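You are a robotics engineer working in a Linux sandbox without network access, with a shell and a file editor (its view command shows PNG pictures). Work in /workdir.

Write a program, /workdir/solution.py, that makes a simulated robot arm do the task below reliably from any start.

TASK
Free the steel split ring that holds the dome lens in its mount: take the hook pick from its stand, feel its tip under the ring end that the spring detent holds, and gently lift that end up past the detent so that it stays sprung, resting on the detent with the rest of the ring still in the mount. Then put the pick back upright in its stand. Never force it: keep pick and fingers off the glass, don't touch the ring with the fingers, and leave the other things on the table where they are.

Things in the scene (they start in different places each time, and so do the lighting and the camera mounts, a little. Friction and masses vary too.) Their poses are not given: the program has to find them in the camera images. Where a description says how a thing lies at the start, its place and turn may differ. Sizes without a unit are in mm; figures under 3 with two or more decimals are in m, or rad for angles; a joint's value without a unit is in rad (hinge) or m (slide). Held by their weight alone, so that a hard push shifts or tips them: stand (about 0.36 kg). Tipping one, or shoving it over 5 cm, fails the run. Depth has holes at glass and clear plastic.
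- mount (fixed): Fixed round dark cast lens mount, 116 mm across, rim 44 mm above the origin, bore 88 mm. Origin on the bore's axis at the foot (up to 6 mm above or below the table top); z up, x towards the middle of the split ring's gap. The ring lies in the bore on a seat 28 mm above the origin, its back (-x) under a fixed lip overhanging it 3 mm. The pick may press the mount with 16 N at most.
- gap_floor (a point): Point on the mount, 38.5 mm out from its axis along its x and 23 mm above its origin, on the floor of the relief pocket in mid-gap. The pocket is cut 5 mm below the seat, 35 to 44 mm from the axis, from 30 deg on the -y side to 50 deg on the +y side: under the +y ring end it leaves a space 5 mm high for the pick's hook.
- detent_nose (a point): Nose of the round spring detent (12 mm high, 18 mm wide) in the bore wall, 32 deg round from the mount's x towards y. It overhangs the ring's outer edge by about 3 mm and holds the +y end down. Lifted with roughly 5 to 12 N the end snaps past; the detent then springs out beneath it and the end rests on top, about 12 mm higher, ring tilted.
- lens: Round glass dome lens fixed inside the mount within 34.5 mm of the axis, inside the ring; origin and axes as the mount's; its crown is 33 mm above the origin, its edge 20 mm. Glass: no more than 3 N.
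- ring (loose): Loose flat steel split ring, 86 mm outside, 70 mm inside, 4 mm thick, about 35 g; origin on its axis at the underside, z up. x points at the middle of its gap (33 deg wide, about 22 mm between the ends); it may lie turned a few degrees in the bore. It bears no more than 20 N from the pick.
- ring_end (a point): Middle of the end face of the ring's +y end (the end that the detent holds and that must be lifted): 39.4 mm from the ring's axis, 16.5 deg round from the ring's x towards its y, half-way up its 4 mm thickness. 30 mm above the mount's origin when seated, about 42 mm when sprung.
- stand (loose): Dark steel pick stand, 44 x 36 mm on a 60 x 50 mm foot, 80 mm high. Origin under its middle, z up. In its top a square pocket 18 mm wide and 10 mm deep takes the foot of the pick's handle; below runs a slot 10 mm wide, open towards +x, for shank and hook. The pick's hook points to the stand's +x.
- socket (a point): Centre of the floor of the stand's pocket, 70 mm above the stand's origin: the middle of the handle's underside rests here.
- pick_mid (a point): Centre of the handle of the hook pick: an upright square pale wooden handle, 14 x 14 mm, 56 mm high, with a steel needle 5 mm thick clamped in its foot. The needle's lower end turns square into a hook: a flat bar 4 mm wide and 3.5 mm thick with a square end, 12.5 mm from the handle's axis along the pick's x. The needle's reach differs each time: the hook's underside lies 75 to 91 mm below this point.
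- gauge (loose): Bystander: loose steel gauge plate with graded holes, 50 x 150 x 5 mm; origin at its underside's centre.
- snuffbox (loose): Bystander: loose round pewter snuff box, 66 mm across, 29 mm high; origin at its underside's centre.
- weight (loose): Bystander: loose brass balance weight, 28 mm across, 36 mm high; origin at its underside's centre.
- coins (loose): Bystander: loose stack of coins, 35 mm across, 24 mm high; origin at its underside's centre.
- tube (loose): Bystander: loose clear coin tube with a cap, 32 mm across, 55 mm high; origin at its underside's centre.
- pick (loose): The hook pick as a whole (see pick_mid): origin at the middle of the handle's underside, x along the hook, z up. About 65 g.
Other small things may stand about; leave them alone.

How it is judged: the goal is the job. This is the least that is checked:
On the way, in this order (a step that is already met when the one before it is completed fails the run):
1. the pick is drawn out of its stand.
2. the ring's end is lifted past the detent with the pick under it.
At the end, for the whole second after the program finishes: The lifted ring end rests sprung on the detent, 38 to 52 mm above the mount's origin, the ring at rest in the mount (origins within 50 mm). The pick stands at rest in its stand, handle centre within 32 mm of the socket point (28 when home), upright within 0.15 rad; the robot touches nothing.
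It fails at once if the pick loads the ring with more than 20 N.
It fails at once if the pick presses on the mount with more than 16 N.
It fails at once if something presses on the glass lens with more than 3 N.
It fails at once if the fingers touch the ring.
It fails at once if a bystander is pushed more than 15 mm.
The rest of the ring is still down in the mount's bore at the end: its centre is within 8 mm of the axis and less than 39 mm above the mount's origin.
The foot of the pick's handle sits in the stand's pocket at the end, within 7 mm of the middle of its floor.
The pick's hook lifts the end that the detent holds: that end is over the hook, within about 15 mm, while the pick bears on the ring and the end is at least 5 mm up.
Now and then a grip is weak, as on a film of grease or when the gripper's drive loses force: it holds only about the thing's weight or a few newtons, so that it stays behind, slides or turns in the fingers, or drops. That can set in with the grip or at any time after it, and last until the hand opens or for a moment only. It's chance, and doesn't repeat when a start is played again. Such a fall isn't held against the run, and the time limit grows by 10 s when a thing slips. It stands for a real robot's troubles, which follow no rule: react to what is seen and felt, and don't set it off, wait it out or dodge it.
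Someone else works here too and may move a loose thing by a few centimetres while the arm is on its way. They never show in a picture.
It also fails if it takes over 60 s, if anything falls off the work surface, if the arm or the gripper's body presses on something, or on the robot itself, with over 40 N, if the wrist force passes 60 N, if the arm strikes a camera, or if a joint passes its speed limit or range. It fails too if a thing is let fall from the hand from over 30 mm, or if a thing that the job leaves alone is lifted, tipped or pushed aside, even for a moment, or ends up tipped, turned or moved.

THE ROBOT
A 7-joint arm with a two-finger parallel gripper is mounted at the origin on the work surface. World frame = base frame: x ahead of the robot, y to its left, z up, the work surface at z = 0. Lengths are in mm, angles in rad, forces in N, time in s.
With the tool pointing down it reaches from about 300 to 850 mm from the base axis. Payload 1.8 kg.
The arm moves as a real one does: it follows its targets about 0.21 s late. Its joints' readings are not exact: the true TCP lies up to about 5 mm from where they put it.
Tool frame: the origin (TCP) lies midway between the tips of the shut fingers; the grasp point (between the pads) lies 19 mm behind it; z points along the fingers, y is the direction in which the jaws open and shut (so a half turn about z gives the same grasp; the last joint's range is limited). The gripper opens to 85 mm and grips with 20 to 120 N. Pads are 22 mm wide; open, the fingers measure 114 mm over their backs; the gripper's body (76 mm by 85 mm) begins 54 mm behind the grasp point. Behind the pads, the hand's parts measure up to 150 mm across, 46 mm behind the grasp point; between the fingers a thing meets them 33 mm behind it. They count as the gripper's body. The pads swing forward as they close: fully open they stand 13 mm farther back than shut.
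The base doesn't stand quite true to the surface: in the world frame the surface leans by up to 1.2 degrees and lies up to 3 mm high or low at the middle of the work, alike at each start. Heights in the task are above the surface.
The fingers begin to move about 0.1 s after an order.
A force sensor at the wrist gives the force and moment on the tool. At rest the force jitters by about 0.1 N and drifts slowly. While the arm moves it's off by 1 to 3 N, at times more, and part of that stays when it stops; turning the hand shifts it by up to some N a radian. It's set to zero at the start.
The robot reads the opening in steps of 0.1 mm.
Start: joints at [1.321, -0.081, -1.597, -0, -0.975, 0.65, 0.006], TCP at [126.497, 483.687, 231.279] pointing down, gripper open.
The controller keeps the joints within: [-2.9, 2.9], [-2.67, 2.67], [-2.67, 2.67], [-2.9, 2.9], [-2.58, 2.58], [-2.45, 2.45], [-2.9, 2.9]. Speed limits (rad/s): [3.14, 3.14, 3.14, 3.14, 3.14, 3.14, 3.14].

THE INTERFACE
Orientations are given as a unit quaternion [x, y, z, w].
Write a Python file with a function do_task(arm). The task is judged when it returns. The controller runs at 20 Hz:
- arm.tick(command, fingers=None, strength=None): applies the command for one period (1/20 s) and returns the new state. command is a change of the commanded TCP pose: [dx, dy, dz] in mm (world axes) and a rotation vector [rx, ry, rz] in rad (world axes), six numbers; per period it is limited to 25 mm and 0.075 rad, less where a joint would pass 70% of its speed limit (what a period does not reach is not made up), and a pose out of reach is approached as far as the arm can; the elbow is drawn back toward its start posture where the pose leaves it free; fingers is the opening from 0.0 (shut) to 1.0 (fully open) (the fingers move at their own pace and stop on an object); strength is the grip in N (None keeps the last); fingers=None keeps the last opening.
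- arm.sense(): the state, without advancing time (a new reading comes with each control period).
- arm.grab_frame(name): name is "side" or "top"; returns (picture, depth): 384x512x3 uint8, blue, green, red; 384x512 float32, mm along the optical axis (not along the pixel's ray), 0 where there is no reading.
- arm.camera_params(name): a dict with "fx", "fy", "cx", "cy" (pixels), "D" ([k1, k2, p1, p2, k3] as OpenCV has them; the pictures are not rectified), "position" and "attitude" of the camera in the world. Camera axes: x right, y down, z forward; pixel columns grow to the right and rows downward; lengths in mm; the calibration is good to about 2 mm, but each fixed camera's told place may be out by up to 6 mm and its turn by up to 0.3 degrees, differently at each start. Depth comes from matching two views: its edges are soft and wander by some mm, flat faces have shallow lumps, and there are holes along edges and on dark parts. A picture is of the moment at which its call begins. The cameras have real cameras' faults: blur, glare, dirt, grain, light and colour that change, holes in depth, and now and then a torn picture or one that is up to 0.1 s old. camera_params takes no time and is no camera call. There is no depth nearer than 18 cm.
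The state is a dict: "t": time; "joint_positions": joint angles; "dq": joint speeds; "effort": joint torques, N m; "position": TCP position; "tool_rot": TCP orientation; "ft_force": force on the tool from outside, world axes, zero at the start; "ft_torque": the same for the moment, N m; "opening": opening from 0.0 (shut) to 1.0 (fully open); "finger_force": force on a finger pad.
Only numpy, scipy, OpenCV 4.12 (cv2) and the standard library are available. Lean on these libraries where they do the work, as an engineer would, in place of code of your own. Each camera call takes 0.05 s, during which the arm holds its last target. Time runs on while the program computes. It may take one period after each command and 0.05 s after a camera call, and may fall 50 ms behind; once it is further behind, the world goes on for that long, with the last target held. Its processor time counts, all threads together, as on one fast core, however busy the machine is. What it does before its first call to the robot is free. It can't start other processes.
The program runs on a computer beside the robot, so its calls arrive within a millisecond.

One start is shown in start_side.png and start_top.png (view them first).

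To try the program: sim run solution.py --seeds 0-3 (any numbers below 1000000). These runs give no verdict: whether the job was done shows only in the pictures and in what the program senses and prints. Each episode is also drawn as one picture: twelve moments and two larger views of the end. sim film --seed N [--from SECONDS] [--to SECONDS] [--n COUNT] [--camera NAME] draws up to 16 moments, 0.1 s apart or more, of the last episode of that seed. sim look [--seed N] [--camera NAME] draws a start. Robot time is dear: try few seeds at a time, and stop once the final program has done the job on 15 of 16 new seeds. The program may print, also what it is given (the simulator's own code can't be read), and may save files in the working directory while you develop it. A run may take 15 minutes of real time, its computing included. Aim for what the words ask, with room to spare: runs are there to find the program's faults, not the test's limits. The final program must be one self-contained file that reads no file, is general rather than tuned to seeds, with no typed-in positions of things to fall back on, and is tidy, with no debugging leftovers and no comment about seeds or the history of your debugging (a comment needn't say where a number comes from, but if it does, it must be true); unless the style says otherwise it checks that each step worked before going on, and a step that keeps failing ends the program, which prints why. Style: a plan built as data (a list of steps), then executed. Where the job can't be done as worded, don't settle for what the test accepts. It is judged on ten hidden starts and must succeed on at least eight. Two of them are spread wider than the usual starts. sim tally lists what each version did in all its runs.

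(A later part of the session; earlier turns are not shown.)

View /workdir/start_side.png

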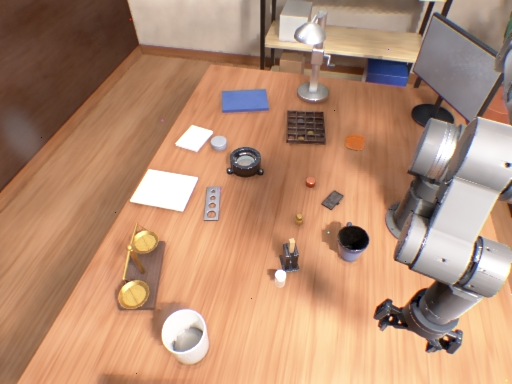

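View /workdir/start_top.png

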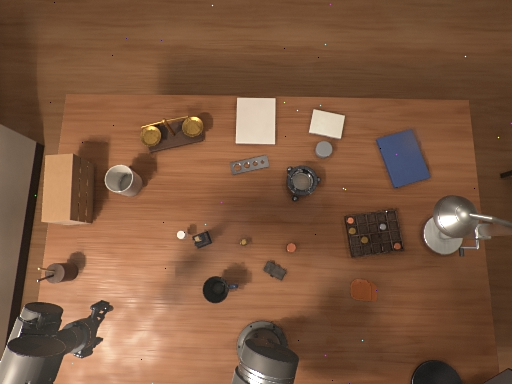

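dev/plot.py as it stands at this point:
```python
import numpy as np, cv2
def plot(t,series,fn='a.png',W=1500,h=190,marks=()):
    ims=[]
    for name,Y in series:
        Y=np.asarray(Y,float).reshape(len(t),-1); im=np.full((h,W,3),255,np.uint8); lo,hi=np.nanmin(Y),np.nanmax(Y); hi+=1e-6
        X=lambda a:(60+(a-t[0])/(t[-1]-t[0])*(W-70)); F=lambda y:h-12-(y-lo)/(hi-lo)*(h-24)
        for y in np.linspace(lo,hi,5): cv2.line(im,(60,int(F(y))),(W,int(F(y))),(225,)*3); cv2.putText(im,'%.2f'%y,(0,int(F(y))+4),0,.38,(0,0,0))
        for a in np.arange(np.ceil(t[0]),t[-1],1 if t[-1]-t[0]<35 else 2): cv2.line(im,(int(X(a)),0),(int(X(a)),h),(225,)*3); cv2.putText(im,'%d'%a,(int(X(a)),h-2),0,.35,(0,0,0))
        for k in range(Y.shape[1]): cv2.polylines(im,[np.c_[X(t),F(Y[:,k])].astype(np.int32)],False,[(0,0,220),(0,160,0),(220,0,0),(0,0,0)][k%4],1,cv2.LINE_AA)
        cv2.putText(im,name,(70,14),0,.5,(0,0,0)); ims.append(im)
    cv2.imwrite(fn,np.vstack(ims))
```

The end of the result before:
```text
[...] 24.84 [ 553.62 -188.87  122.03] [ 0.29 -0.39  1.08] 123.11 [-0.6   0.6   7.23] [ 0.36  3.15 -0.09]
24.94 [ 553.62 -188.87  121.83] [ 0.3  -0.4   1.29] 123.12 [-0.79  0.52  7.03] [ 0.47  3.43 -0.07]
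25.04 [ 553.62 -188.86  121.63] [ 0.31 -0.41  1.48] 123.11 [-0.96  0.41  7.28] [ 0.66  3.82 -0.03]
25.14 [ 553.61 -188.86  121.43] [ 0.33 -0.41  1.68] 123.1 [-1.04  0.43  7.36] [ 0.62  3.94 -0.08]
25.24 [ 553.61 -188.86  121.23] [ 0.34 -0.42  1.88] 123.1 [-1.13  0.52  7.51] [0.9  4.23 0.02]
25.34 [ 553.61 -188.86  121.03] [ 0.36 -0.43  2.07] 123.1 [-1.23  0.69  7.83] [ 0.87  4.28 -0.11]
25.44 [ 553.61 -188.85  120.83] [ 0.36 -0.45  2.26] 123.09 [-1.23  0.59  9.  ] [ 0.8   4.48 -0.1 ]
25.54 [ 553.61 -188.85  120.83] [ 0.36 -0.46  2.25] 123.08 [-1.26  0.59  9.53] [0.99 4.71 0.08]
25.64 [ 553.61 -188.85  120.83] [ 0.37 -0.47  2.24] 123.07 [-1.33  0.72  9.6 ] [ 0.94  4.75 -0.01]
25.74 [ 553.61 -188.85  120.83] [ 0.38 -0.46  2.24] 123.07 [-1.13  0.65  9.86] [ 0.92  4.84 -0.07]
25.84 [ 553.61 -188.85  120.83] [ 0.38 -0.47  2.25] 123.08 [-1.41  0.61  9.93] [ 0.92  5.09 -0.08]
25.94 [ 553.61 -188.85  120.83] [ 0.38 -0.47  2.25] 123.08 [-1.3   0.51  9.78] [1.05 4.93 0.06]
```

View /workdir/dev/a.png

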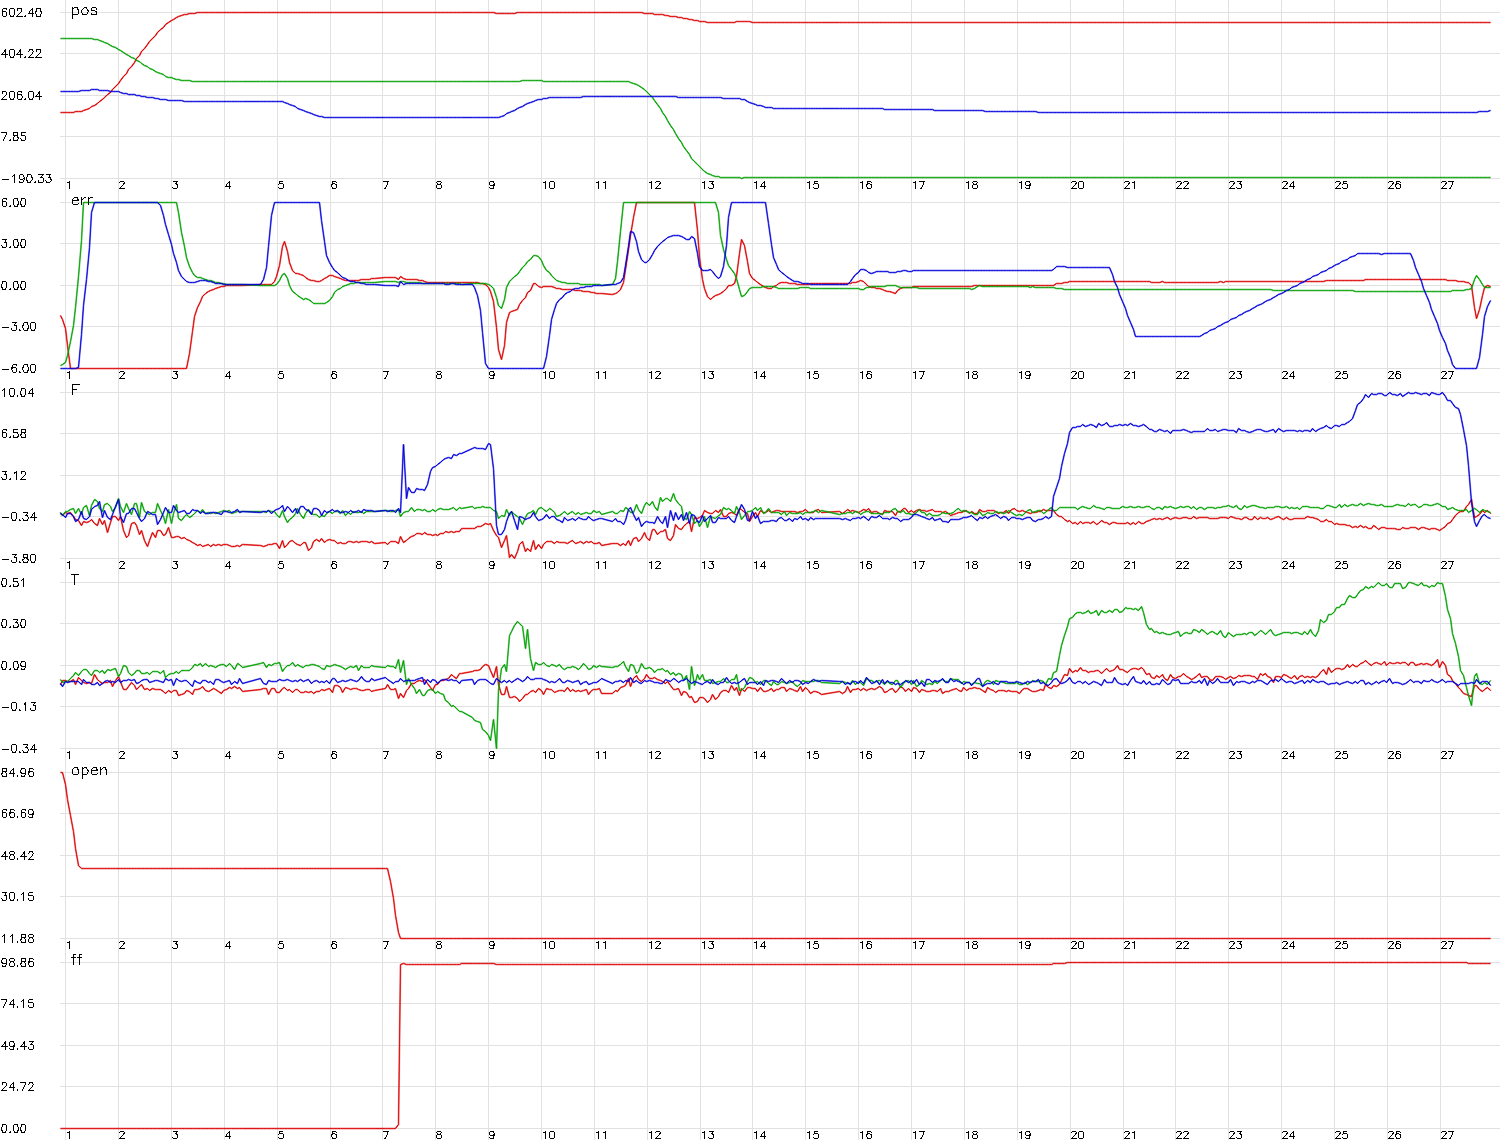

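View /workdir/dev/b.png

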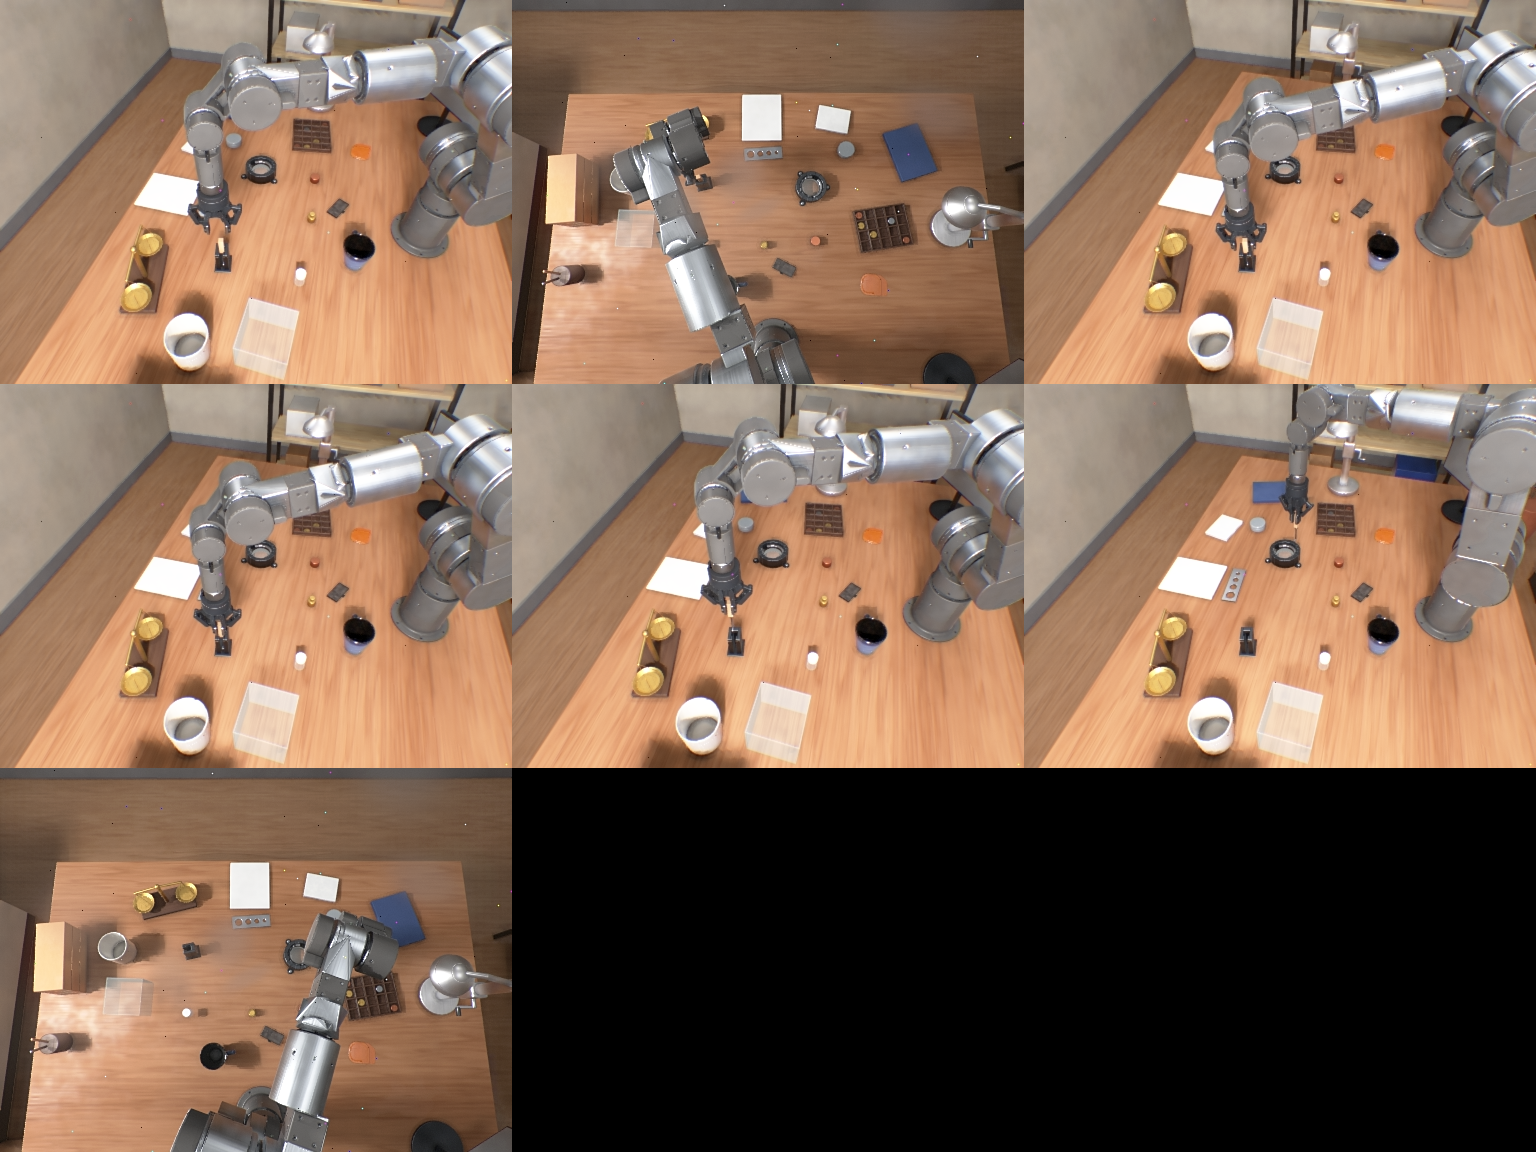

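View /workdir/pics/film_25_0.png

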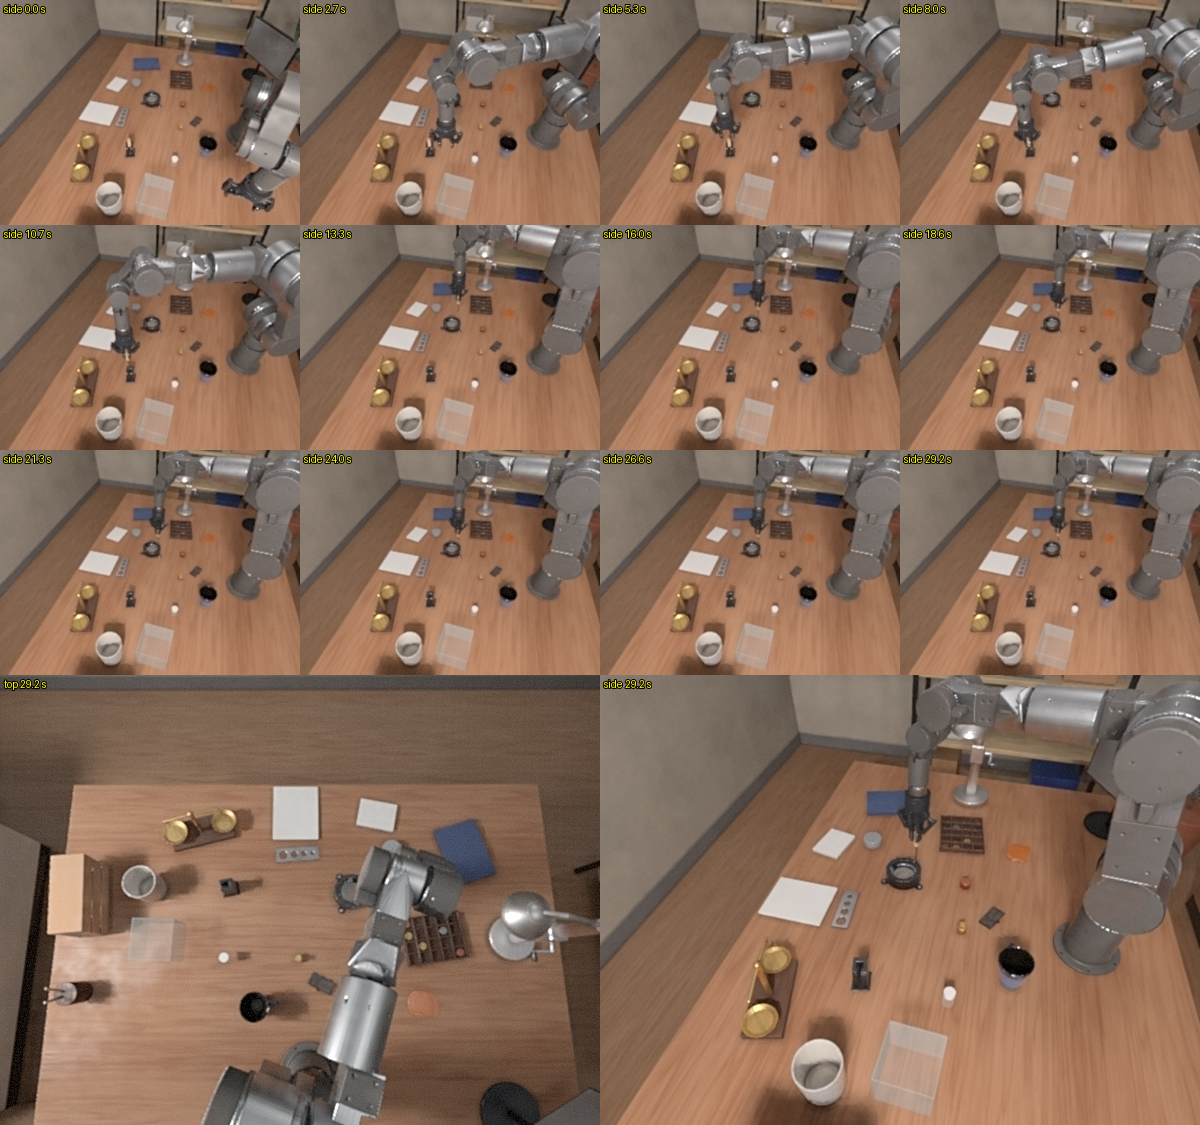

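```bash
cd /workdir/dev; cat > p2.py <<'E'
import pickle,numpy as np; from plot import *
np.set_printoptions(precision=2,suppress=True,linewidth=200)
d=pickle.load(open('log_0.pkl','rb')); r=d['rows']
g=lambda k:np.array([x[2][k] for x in r]); t=g('t'); C=np.cumsum([x[0][:3] for x in r],0)+[126.497,483.687,231.279]
P=g('position');F=g('ft_force');Q=g('joint_positions');E=g('effort')
m=t>14.5; i0=np.argmax(m)
plot(t[m],[('z',np.c_[C[m,2],P[m,2]])]+[('eff%d'%k,E[m,k]) for k in range(7)],h=150)
for a,b in ((0,1.8),(4.5,5.6),(8.5,9.8),(15.5,16.9),(26.3,28)):
  print()
  I=np.where((t>a)&(t<b))[0]
  for i in I: print(round(t[i],2),C[i]-C[I[0]],P[i]-C[I[0]],(Q[i]-Q[I[0]])*1000,E[i]-E[I[0]])
E
python3 p2.py
```

View /workdir/dev/a.png

```text

0.89 [0. 0. 0.] [-2.2  -5.85 -9.16] [0. 0. 0. 0. 0. 0. 0.] [0. 0. 0. 0. 0. 0. 0.]
0.94 [ 0.25 -0.11 -0.03] [-2.22 -5.88 -9.19] [-0.01  0.01 -0.04  0.02 -0.02  0.02 -0.01] [-0.18 -0.05 -0.03 -0.01 -0.02 -0.   -0.01]
0.99 [ 0.9 -0.4 -0.1] [-2.26 -6.03 -9.39] [-0.02  0.17 -0.27  0.05 -0.09  0.06 -0.01] [-0.98 -0.37 -0.2  -0.   -0.01 -0.01 -0.05]
1.04 [ 2.1  -0.94 -0.24] [-2.26 -6.01 -9.36] [-0.01  0.14 -0.23  0.04 -0.09  0.07 -0.01] [-3.39 -5.48  3.6  -0.2   0.2  -0.03 -0.23]
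1.09 [ 4.01 -1.8  -0.46] [-2.22 -5.88 -9.19] [-0.01  0.03 -0.03  0.02 -0.02  0.02 -0.69] [ -8.41 -12.92   8.13  -0.46   0.45  -0.1   -0.36]
1.14 [ 6.74 -3.02 -0.78] [-2.18 -5.93 -9.24] [-0.25 -0.01 -0.14  0.19 -0.03  0.   -2.87] [-10.26 -17.49  10.99  -0.7    0.66  -0.21  -0.38]
1.19 [10.37 -4.65 -1.2 ] [-1.43 -6.25 -9.02] [-1.97 -0.55 -0.2   0.27 -0.23  0.18 -6.38] [-11.   -18.82  11.77  -0.98   0.81  -0.43  -0.39]
1.24 [14.99 -6.72 -1.73] [ 0.45 -6.09 -7.73] [ -5.48  -2.24   0.65   0.17  -0.09   0.03 -11.65] [-10.75 -17.89  10.89  -1.19   0.91  -0.79  -0.38]
1.29 [20.64 -9.25 -2.38] [ 2.98 -6.01 -5.99] [-10.4   -4.67   1.67   0.18  -0.04  -0.14 -19.05] [-11.46 -15.31   8.78  -1.37   0.9   -1.03  -0.39]
1.34 [ 27.37 -12.26  -3.16] [ 6.42 -6.17 -4.64] [-17.19  -7.28   1.78   0.19  -0.02  -1.53 -28.92] [-12.   -13.75   6.4   -1.5    0.81  -0.96  -0.4 ]
1.39 [ 35.18 -15.76  -4.06] [10.74 -6.84 -3.64] [-25.98  -9.67   1.47   0.23  -0.16  -3.08 -41.58] [-12.29 -14.49   0.96  -1.55   0.61  -0.99  -0.41]
1.44 [ 44.08 -19.75  -5.09] [16.13 -7.59 -2.39] [-36.84 -12.18   1.48   0.24  -0.16  -4.8  -57.18] [-12.4  -14.41  -6.59  -1.39   0.35  -0.99  -0.41]
1.49 [ 54.06 -24.23  -6.24] [22.58 -8.52 -0.97] [-49.74 -14.84   1.64   0.18  -0.04  -6.75 -75.94] [-12.75 -13.48 -11.96  -1.12   0.06  -0.98  -0.41]
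1.54 [ 65.09 -29.17  -7.51] [ 29.86 -10.32  -0.3 ] [-64.75 -17.6    0.28   0.17   0.1   -9.1  -98.06] [-13.3  -11.55 -12.56  -0.79  -0.15  -0.9   -0.43]
1.59 [ 77.12 -34.56  -8.9 ] [ 37.85 -13.6   -0.9 ] [ -82.09  -19.86   -2.98    0.22   -0.07  -11.13 -123.65] [-13.69 -11.15 -11.21  -0.39  -0.24  -0.99  -0.43]
1.64 [ 90.11 -40.38 -10.4 ] [ 46.82 -17.69  -2.13] [-101.86  -21.64   -6.98    0.24   -0.16  -13.32 -152.71] [-13.85 -11.94  -9.57   0.11  -0.18  -1.02  -0.44]
1.69 [103.98 -46.6  -12.  ] [ 56.87 -22.22  -3.38] [-123.99  -23.1   -10.73    0.24   -0.16  -15.7  -185.23] [-14.   -11.41  -9.04   0.69   0.14  -1.01  -0.45]
1.74 [118.67 -53.18 -13.7 ] [ 67.94 -27.21  -4.59] [-148.42  -24.03  -13.92    0.22   -0.12  -18.18 -221.13] [-14.14 -10.11  -9.08   1.35   0.78  -1.    -0.45]
1.79 [134.09 -60.09 -15.48] [ 79.94 -32.86  -5.95] [-175.14  -24.11  -16.58    0.22   -0.09  -20.51 -260.27] [-14.14  -4.95  -8.9    2.1    1.77  -0.99  -0.45]

4.69 [0. 0. 0.] [ 0.   -0.    0.05] [0. 0. 0. 0. 0. 0. 0.] [0. 0. 0. 0. 0. 0. 0.]
4.74 [-0.    0.   -0.35] [ 0.   -0.    0.06] [-0.   -0.    0.01 -0.01  0.    0.    0.  ] [-0.01  0.03 -0.08 -0.01  0.01 -0.02  0.01]
4.79 [-0.02  0.01 -1.21] [ 0.   -0.01  0.06] [-0.    0.01  0.01 -0.01 -0.    0.01  0.  ] [ 0.    0.19 -0.52 -0.01  0.04 -0.06  0.01]
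4.84 [-0.03  0.03 -2.75] [ 0.   -0.01  0.03] [-0.01  0.06  0.03 -0.01 -0.01  0.    0.01] [ 0.05  0.46 -1.82  0.    0.16 -0.21  0.  ]
4.89 [-0.06  0.06 -5.04] [-0.01 -0.01 -0.05] [-0.    0.2   0.05 -0.    0.    0.02 -0.  ] [ 0.14  0.84 -4.54 -0.    0.38 -0.56 -0.01]
4.94 [-0.1   0.1  -8.12] [ 0.15  0.06 -0.23] [ 0.01  0.53  0.04 -0.01  0.54  0.04  0.  ] [ 0.26  1.25 -9.23  0.01  0.1  -1.18 -0.02]
4.99 [ -0.15   0.15 -11.97] [ 0.46  0.19 -0.52] [ 0.01  1.15  0.1  -0.02  1.42 -0.04  0.  ] [  0.45   1.43 -16.39   0.01   0.03  -2.05  -0.04]
5.04 [ -0.21   0.2  -16.52] [ 1.22  0.51 -1.08] [ 0.01  2.   -0.04 -0.03  2.26 -2.02 -0.22] [  0.73   2.03 -22.58   0.02   0.22  -2.09   0.02]
5.09 [ -0.27   0.27 -21.68] [ 2.55  1.03 -2.42] [ 0.    2.88 -1.76 -0.1   4.14 -6.62 -0.22] [  1.07   3.95 -23.9    0.04  -0.23  -1.81  -0.02]
5.14 [ -0.34   0.34 -27.33] [ 2.78  1.14 -5.47] [  0.02   4.39  -5.92  -0.09   6.   -11.29  -0.39] [  1.51   5.33 -23.79   0.08  -0.26  -1.86  -0.  ]
5.19 [ -0.41   0.41 -33.3 ] [  2.04   0.85 -10.27] [  0.04   6.84 -12.13  -0.04   7.69 -16.25  -0.55] [  2.04   3.85 -22.22   0.11  -0.05  -1.92   0.01]
5.24 [ -0.49   0.48 -39.44] [  1.1    0.42 -15.95] [  0.01   9.91 -19.29  -0.01   9.66 -21.88  -0.72] [  2.67   1.77 -20.63   0.15   0.14  -1.96   0.  ]
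5.29 [ -0.57   0.56 -45.58] [  0.49   0.12 -21.84] [ -0.02  13.28 -26.59  -0.01  12.26 -28.26  -0.9 ] [  3.38   0.63 -19.98   0.21   0.15  -1.95   0.  ]
5.34 [ -0.64   0.63 -51.56] [  0.2   -0.   -27.72] [  0.01  16.82 -33.72   0.    15.35 -35.15  -1.1 ] [  4.2    0.39 -19.96   0.27   0.05  -1.92  -0.  ]
5.39 [ -0.71   0.7  -57.2 ] [  0.09  -0.06 -33.56] [  0.03  20.52 -40.67   0.    18.7  -42.27  -1.31] [  5.07   0.32 -20.05   0.33  -0.02  -1.89   0.  ]
5.44 [ -0.78   0.77 -62.36] [ -0.01  -0.15 -39.46] [  0.    24.44 -47.47  -0.01  22.11 -49.39  -1.53] [  6.02  -0.01 -19.98   0.4   -0.05  -1.87   0.01]
5.49 [ -0.83   0.82 -66.91] [ -0.14  -0.21 -45.32] [ -0.03  28.5  -54.04   0.09  25.47 -56.39  -1.75] [  7.04  -0.7  -19.73   0.08  -0.08  -1.87   0.  ]
5.54 [ -0.88   0.87 -70.76] [ -0.36  -0.13 -51.03] [ -0.    32.59 -60.25   0.5   28.76 -63.12  -1.97] [  8.12  -1.55 -19.42  -0.08  -0.1   -1.86   0.01]
5.59 [ -0.92   0.91 -73.84] [ -0.54  -0.17 -56.42] [  0.05  36.59 -65.98   0.58  31.9  -69.4   -2.16] [  9.22  -2.48 -19.09  -0.06  -0.1   -1.84   0.01]

8.69 [0. 0. 0.] [0.16 0.07 0.02] [0. 0. 0. 0. 0. 0. 0.] [0. 0. 0. 0. 0. 0. 0.]
8.74 [ 0.   -0.    0.23] [0.17 0.07 0.02] [-0.01  0.02  0.02 -0.   -0.02 -0.03 -0.01] [-0.   -0.05  0.08  0.   -0.    0.   -0.01]
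8.79 [ 0.01 -0.01  0.81] [0.17 0.07 0.02] [-0.01  0.01  0.02  0.   -0.05 -0.03 -0.01] [-0.02 -0.41  0.31  0.   -0.03  0.01 -0.  ]
8.84 [ 0.02 -0.02  1.87] [0.16 0.08 0.02] [ 0.    0.02  0.03  0.01 -0.1  -0.08 -0.01] [-0.04 -1.61  0.92  0.   -0.06  0.09 -0.  ]
8.89 [ 0.04 -0.04  3.48] [0.15 0.07 0.02] [ 0.    0.01  0.04 -0.   -0.21 -0.18 -0.02] [-0.09 -4.07  2.13 -0.01 -0.12  0.25 -0.  ]
8.94 [ 0.07 -0.07  5.7 ] [0.12 0.05 0.02] [-0.    0.01  0.08 -0.01 -0.44 -0.29 -0.02] [-0.17 -8.18  4.16 -0.01 -0.24  0.54  0.01]
8.99 [ 0.11 -0.11  8.55] [-0.07 -0.04  0.01] [-0.01 -0.01  0.12 -0.03 -0.98 -0.3  -0.03] [ -0.29 -14.26   7.23  -0.04  -0.27   1.01   0.01]
9.04 [ 0.15 -0.15 12.03] [-0.33 -0.15  0.  ] [-0.01 -0.03  0.2  -0.03 -1.79 -0.38 -0.02] [ -0.46 -22.47   9.74  -0.04  -0.31   1.69   0.04]
9.09 [ 0.2  -0.2  16.11] [-1.   -0.43  0.04] [-0.02  0.21  0.81 -0.01 -3.44  0.46  0.02] [ -0.7  -34.72  10.9   -0.06  -0.05   2.24   0.07]
9.14 [ 0.26 -0.25 20.74] [-2.79 -1.16  0.15] [-0.03  0.41  1.68  0.06 -6.13  3.99 -0.05] [ -1.04 -41.72  13.53  -0.11   0.57   1.9    0.12]
9.19 [ 0.32 -0.32 25.86] [-4.35 -1.8   1.41] [-0.07 -0.58  3.2   0.16 -8.7   8.76  0.05] [ -1.45 -46.29  17.22  -0.17   0.83   1.88   0.2 ]
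9.24 [ 0.39 -0.39 31.39] [-5.   -2.07  5.18] [ -0.09  -3.82   6.78   0.13 -11.67  14.68   0.08] [ -1.92 -44.75  17.82  -0.24   1.35   1.48   0.26]
9.29 [ 0.46 -0.46 37.23] [-3.93 -1.53 11.01] [ -0.    -8.48  12.44   0.12 -13.87  19.83   0.09] [ -2.5  -40.42  15.56  -0.33   1.15   1.49   0.36]
9.34 [ 0.54 -0.53 43.29] [-2.16 -0.71 17.71] [  0.06 -13.67  19.04   0.09 -15.83  24.64   0.1 ] [ -3.22 -36.76  13.64  -0.42   0.81   1.67   0.46]
9.39 [ 0.62 -0.61 49.46] [-1.34 -0.38 24.39] [ -0.01 -18.88  25.72   0.09 -18.8   31.25   0.15] [ -4.03 -34.81  12.86  -0.52   0.98   1.44   0.59]
9.44 [ 0.69 -0.68 55.63] [-1.21 -0.26 30.58] [  0.02 -23.68  32.03   0.11 -22.36  38.27   0.51] [ -4.91 -34.37  13.66  -0.62   1.38   1.26   0.6 ]
9.49 [ 0.77 -0.76 61.68] [-1.1  -0.12 36.53] [  0.07 -28.1   38.34   0.16 -25.82  45.04   0.89] [ -5.9  -35.18  14.49  -0.74   1.47   1.27   0.6 ]
9.54 [ 0.84 -0.83 67.53] [-0.91 -0.04 42.53] [  0.04 -32.29  44.97   0.15 -29.15  52.01   1.23] [ -6.98 -35.46  14.8   -0.88   1.52   1.22   0.6 ]
9.59 [ 0.91 -0.9  73.06] [-0.52  0.1  48.69] [ -0.01 -36.36  52.03   0.12 -32.27  58.98   1.56] [ -8.13 -35.15  14.62  -1.     1.49   1.27   0.6 ]
9.64 [ 0.97 -0.96 78.18] [-0.18  0.3  54.87] [  0.02 -40.25  59.33   0.14 -35.34  66.12   1.86] [ -9.32 -34.46  14.23  -1.14   1.48   1.28   0.61]
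9.69 [ 1.03 -1.02 82.81] [ 0.13  0.47 60.92] [  0.05 -43.91  66.66   0.13 -38.36  73.19   2.08] [-10.61 -33.77  13.88  -1.26   1.48   1.27   0.6 ]
9.74 [ 1.08 -1.07 86.89] [ 0.56  0.64 66.74] [  0.01 -47.23  73.89   0.1  -40.99  79.97   2.36] [-11.95 -33.38  13.37  -1.39   1.34   1.38   0.61]
9.79 [ 1.13 -1.11 90.37] [ 0.73  0.7  72.17] [ -0.   -50.27  80.76   0.06 -43.75  86.62   2.63] [-13.32 -32.74  13.22  -1.51   1.43   1.36   0.61]

15.64 [0. 0. 0.] [ 0.13 -0.23  0.01] [0. 0. 0. 0. 0. 0. 0.] [0. 0. 0. 0. 0. 0. 0.]
15.69 [0. 0. 0.] [ 0.13 -0.23  0.01] [ 0.    0.    0.    0.01 -0.01 -0.    0.  ] [ 0.05  0.01  0.02  0.06 -0.09  0.    0.  ]
15.74 [0. 0. 0.] [ 0.13 -0.23  0.01] [ 0.01  0.01  0.   -0.   -0.   -0.01 -0.  ] [ 0.1   0.    0.02  0.11 -0.2  -0.    0.  ]
15.79 [0. 0. 0.] [ 0.14 -0.24  0.01] [-0.    0.    0.01 -0.01  0.   -0.03 -0.  ] [ 0.15  0.01  0.05  0.17 -0.29 -0.   -0.  ]
15.84 [-0.    0.   -0.25] [ 0.14 -0.23  0.  ] [ 0.01  0.02  0.    0.01 -0.01 -0.04 -0.01] [ 0.21  0.03  0.04  0.24 -0.39  0.   -0.  ]
15.89 [-0.01  0.01 -0.5 ] [ 0.15 -0.24  0.  ] [ 0.01  0.01  0.    0.   -0.   -0.08 -0.  ] [ 0.27  0.13 -0.14  0.29 -0.48 -0.    0.  ]
15.94 [-0.01  0.01 -0.75] [ 0.18 -0.25 -0.03] [ 0.01  0.06  0.01 -0.01  0.   -0.2  -0.01] [ 0.31  0.19 -0.5   0.33 -0.52 -0.01 -0.01]
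15.99 [-0.01  0.01 -1.  ] [ 0.23 -0.27 -0.08] [ 0.    0.16  0.01  0.    0.   -0.38  0.  ] [ 0.38  0.19 -1.04  0.39 -0.54 -0.01 -0.02]
16.04 [-0.02  0.02 -1.25] [ 0.27 -0.29 -0.16] [ 0.    0.29  0.01  0.    0.01 -0.61 -0.  ] [ 0.45  0.12 -1.05  0.45 -0.53 -0.   -0.01]
16.09 [-0.02  0.02 -1.5 ] [ 0.26 -0.29 -0.35] [ 0.    0.37 -0.28 -0.01  0.06 -0.97  0.  ] [ 0.5   0.38 -0.51  0.5  -0.5   0.02 -0.01]
16.14 [-0.02  0.02 -1.75] [ 0.05 -0.2  -0.71] [ 0.01  0.57 -0.74  0.01 -0.01 -1.16  0.  ] [ 0.57  0.26 -0.28  0.58 -0.45  0.   -0.02]
16.19 [-0.02  0.02 -2.  ] [-0.13 -0.14 -1.1 ] [ 0.    0.84 -1.2   0.01 -0.02 -1.42  0.01] [ 0.63 -0.19 -0.02  0.62 -0.38 -0.01 -0.03]
16.24 [-0.03  0.03 -2.25] [-0.22 -0.12 -1.39] [-0.01  1.03 -1.52 -0.   -0.   -1.73 -0.01] [ 0.71 -0.23 -0.05  0.67 -0.25 -0.01 -0.03]
16.29 [-0.03  0.03 -2.5 ] [-0.23 -0.11 -1.6 ] [ 0.01  1.19 -1.75 -0.    0.01 -2.1  -0.  ] [ 0.78 -0.07 -0.21  0.74 -0.12  0.01 -0.04]
16.34 [-0.03  0.03 -2.75] [-0.26 -0.1  -1.81] [ 0.    1.35 -1.98 -0.01  0.01 -2.42 -0.01] [ 0.85  0.02 -0.28  0.79  0.03  0.01 -0.04]
16.39 [-0.04  0.04 -3.  ] [-0.31 -0.08 -2.04] [-0.    1.52 -2.23  0.01  0.01 -2.74 -0.01] [ 0.93  0.02 -0.28  0.86  0.2  -0.   -0.06]
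16.44 [-0.04  0.04 -3.25] [-0.37 -0.06 -2.29] [-0.    1.71 -2.5  -0.    0.01 -3.07  0.  ] [ 1.   -0.01 -0.26  0.91  0.41  0.   -0.06]
16.49 [-0.04  0.04 -3.5 ] [-0.43 -0.04 -2.55] [ 0.01  1.89 -2.78 -0.    0.01 -3.39 -0.2 ] [ 1.08 -0.03 -0.25  0.97  0.63 -0.    0.  ]
16.54 [-0.05  0.05 -3.75] [-0.49 -0.01 -2.81] [ 0.    2.08 -3.07  0.01  0.01 -3.71 -0.2 ] [ 1.16 -0.05 -0.25  1.03  0.88  0.01  0.01]
16.59 [-0.05  0.05 -4.  ] [-0.55  0.01 -3.06] [ 0.    2.26 -3.36 -0.    0.02 -4.05 -0.21] [ 1.24 -0.06 -0.26  1.09  1.15  0.    0.01]
16.64 [-0.05  0.05 -4.25] [-0.61  0.03 -3.32] [ 0.    2.45 -3.64  0.    0.02 -4.38 -0.2 ] [ 1.32 -0.06 -0.26  1.15  1.45  0.    0.02]
16.69 [-0.06  0.06 -4.5 ] [-0.66  0.05 -3.57] [ 0.01  2.64 -3.93  0.    0.1  -4.64 -0.21] [ 1.42 -0.06 -0.26  1.21  1.4   0.    0.01]
16.74 [-0.06  0.06 -4.75] [-0.49 -0.02 -3.81] [-0.    2.84 -4.24  0.01  0.71 -4.99 -0.21] [ 1.5  -0.11 -0.18  1.27  1.22 -0.01  0.01]
16.79 [-0.06  0.06 -5.  ] [-0.3  -0.09 -4.02] [ 0.    3.03 -4.49  0.01  1.2  -5.44 -0.2 ] [ 1.59 -0.16 -0.28  1.33  1.17  0.03  0.02]
16.84 [-0.07  0.06 -5.25] [-0.26 -0.11 -4.23] [ 0.    3.2  -4.75 -0.    1.45 -5.71 -0.2 ] [ 1.69 -0.03 -0.33  1.39  1.22  0.    0.01]
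16.89 [-0.07  0.07 -5.5 ] [-0.26 -0.1  -4.48] [ 0.01  3.39 -5.05  0.    1.64 -6.   -0.2 ] [ 1.77 -0.05 -0.29  1.45  1.24  0.    0.02]

26.34 [0. 0. 0.] [ 0.38 -0.47  2.24] [0. 0. 0. 0. 0. 0. 0.] [0. 0. 0. 0. 0. 0. 0.]
26.39 [0. 0. 0.] [ 0.38 -0.47  2.25] [-0.01 -0.    0.01  0.   -0.01 -0.01 -0.  ] [ 0.    0.02 -0.    0.   -0.01 -0.01  0.01]
26.44 [0. 0. 0.] [ 0.38 -0.47  2.25] [ 0.    0.    0.01  0.    0.    0.   -0.01] [ 0.    0.01  0.    0.   -0.   -0.    0.  ]
26.49 [0.  0.  0.5] [ 0.38 -0.46  2.25] [ 0.01 -0.    0.01  0.   -0.   -0.   -0.01] [-0.01 -0.08  0.05  0.01 -0.01 -0.    0.  ]
26.54 [0. 0. 1.] [ 0.38 -0.47  2.24] [ 0.    0.    0.01 -0.01  0.   -0.01 -0.01] [ 0.   -0.84  0.45  0.   -0.09  0.04  0.01]
26.59 [0.  0.  1.5] [ 0.38 -0.46  2.24] [-0.    0.    0.    0.01 -0.01 -0.   -0.01] [ 0.01 -2.12  1.15  0.   -0.21  0.14  0.01]
26.64 [0. 0. 2.] [ 0.38 -0.47  2.25] [-0.   -0.    0.   -0.   -0.   -0.01 -0.  ] [-0.01 -3.75  2.05  0.   -0.39  0.27  0.01]
26.69 [0.  0.  2.5] [ 0.38 -0.46  2.24] [ 0.01  0.    0.    0.01  0.   -0.01 -0.01] [-0.01 -5.54  3.07  0.   -0.6   0.44  0.03]
26.74 [0. 0. 3.] [ 0.38 -0.46  2.24] [ 0.    0.01  0.01  0.   -0.01 -0.01 -0.01] [-0.   -7.44  4.17  0.   -0.84  0.63  0.02]
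26.79 [0.  0.  3.5] [ 0.38 -0.46  2.24] [ 0.01  0.01  0.01  0.   -0.01 -0.01 -0.01] [-0.01 -9.4   5.34 -0.01 -1.1   0.84  0.04]
26.84 [0. 0. 4.] [ 0.38 -0.46  2.24] [ 0.    0.    0.    0.02 -0.   -0.    0.  ] [ -0.01 -11.41   6.54  -0.02  -1.36   1.06   0.04]
26.89 [0.  0.  4.5] [ 0.38 -0.47  2.24] [-0.    0.    0.    0.   -0.01 -0.01 -0.01] [ -0.01 -13.43   7.77  -0.02  -1.64   1.29   0.04]
26.94 [0. 0. 5.] [ 0.38 -0.47  2.24] [ 0.    0.01  0.    0.    0.01 -0.01 -0.01] [ -0.01 -15.46   8.99  -0.02  -1.91   1.52   0.07]
26.99 [0.  0.  5.5] [ 0.39 -0.47  2.25] [-0.01 -0.    0.01  0.01  0.   -0.01  0.01] [ -0.02 -17.51  10.25  -0.02  -2.2    1.74   0.06]
27.04 [0. 0. 6.] [ 0.38 -0.46  2.23] [ 0.01  0.01 -0.01  0.    0.   -0.01 -0.01] [ -0.02 -19.56  11.5   -0.03  -2.47   1.99   0.07]
27.09 [0.  0.  6.5] [ 0.36 -0.45  2.24] [ 0.01  0.01  0.01  0.01  0.08  0.16 -0.01] [ -0.02 -21.59  12.76  -0.02  -2.76   1.97   0.08]
27.14 [0. 0. 7.] [ 0.35 -0.45  2.25] [ 0.    0.03  0.02  0.    0.19  0.36 -0.01] [ -0.03 -23.63  14.03  -0.03  -3.05   2.08   0.09]
27.19 [0.  0.  7.5] [ 0.33 -0.44  2.26] [ 0.01  0.04  0.03  0.01  0.28  0.54 -0.04] [ -0.02 -25.66  15.31  -0.03  -3.34   2.17   0.09]
27.24 [0. 0. 8.] [ 0.32 -0.43  2.26] [ 0.01  0.05  0.03  0.02  0.36  0.7  -0.05] [ -0.03 -27.69  16.57  -0.04  -3.61   2.25   0.09]
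27.29 [0.  0.  8.5] [ 0.29 -0.42  2.25] [ 0.    0.07  0.04  0.04  0.45  0.89 -0.05] [ -0.03 -29.71  17.86  -0.04  -3.9    2.34   0.12]
27.34 [0. 0. 9.] [ 0.29 -0.42  2.27] [ 0.01  0.07  0.05  0.03  0.54  1.07 -0.07] [ -0.04 -31.74  19.14  -0.06  -4.17   2.43   0.12]
27.39 [0.  0.  9.5] [ 0.25 -0.41  2.26] [-0.    0.08  0.04  0.04  0.62  1.26 -0.08] [ -0.03 -33.75  19.95  -0.05  -4.47   2.51   0.13]
27.44 [ 0.  0. 10.] [ 0.24 -0.38  2.29] [ 0.02  0.21  0.23  0.06  0.61  1.52 -0.07] [ -0.04 -35.76  19.53  -0.06  -4.74   2.58   0.14]
27.49 [ 0.  0. 10.] [ 0.21 -0.36  2.31] [ 0.02  0.32  0.41  0.08  0.58  1.79 -0.08] [ -0.04 -37.69  20.09  -0.05  -5.02   2.65   0.15]
27.54 [ 0.  0. 10.] [ 0.19 -0.34  2.33] [ 0.02  0.35  0.46  0.11  0.59  1.96 -0.09] [ -0.01 -37.23  21.13  -0.06  -5.41   2.77   0.17]
27.59 [ 0.  0. 10.] [-0.06 -0.22  2.38] [ 0.03  0.21  0.44  0.16  0.3   2.46 -0.11] [  0.24 -39.17  22.81  -0.09  -5.94   2.94   0.2 ]
27.64 [ 0.  0. 10.] [-1.64  0.38  2.52] [ 0.03 -0.2   0.52  0.21 -1.94  4.96 -0.09] [  0.48 -40.82  24.53  -0.12  -5.09   2.56   0.25]
27.69 [ 0.  0. 10.] [-2.46  0.68  3.3 ] [ 0.02 -1.03  1.32  0.22 -3.88  6.76 -0.08] [  0.71 -40.9   25.27  -0.16  -4.67   2.41   0.28]
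27.74 [ 0.  0. 10.] [-1.76  0.43  4.79] [ 0.03 -2.25  2.93  0.18 -4.4   7.03 -0.09] [  0.95 -39.47  24.07  -0.2   -5.02   2.59   0.34]
27.79 [ 0.  0. 10.] [-0.75  0.07  6.43] [ 0.05 -3.51  4.72  0.15 -4.5   7.12 -0.1 ] [  1.18 -37.77  22.74  -0.24  -5.29   2.67   0.37]
27.84 [ 0.  0. 10.] [-0.18 -0.15  7.71] [ 0.04 -4.54  6.07  0.15 -4.81  7.53 -0.09] [  1.4  -37.03  22.3   -0.26  -5.29   2.66   0.4 ]
27.89 [ 0.  0. 10.] [-0.06 -0.18  8.46] [ 0.04 -5.21  6.85  0.15 -5.33  8.04 -0.1 ] [  1.62 -37.27  22.61  -0.28  -5.2    2.62   0.45]
27.94 [ 0.  0. 10.] [-0.11 -0.16  8.85] [ 0.04 -5.6   7.23  0.16 -5.78  8.42 -0.09] [  1.86 -37.86  23.09  -0.32  -5.13   2.59   0.48]
```

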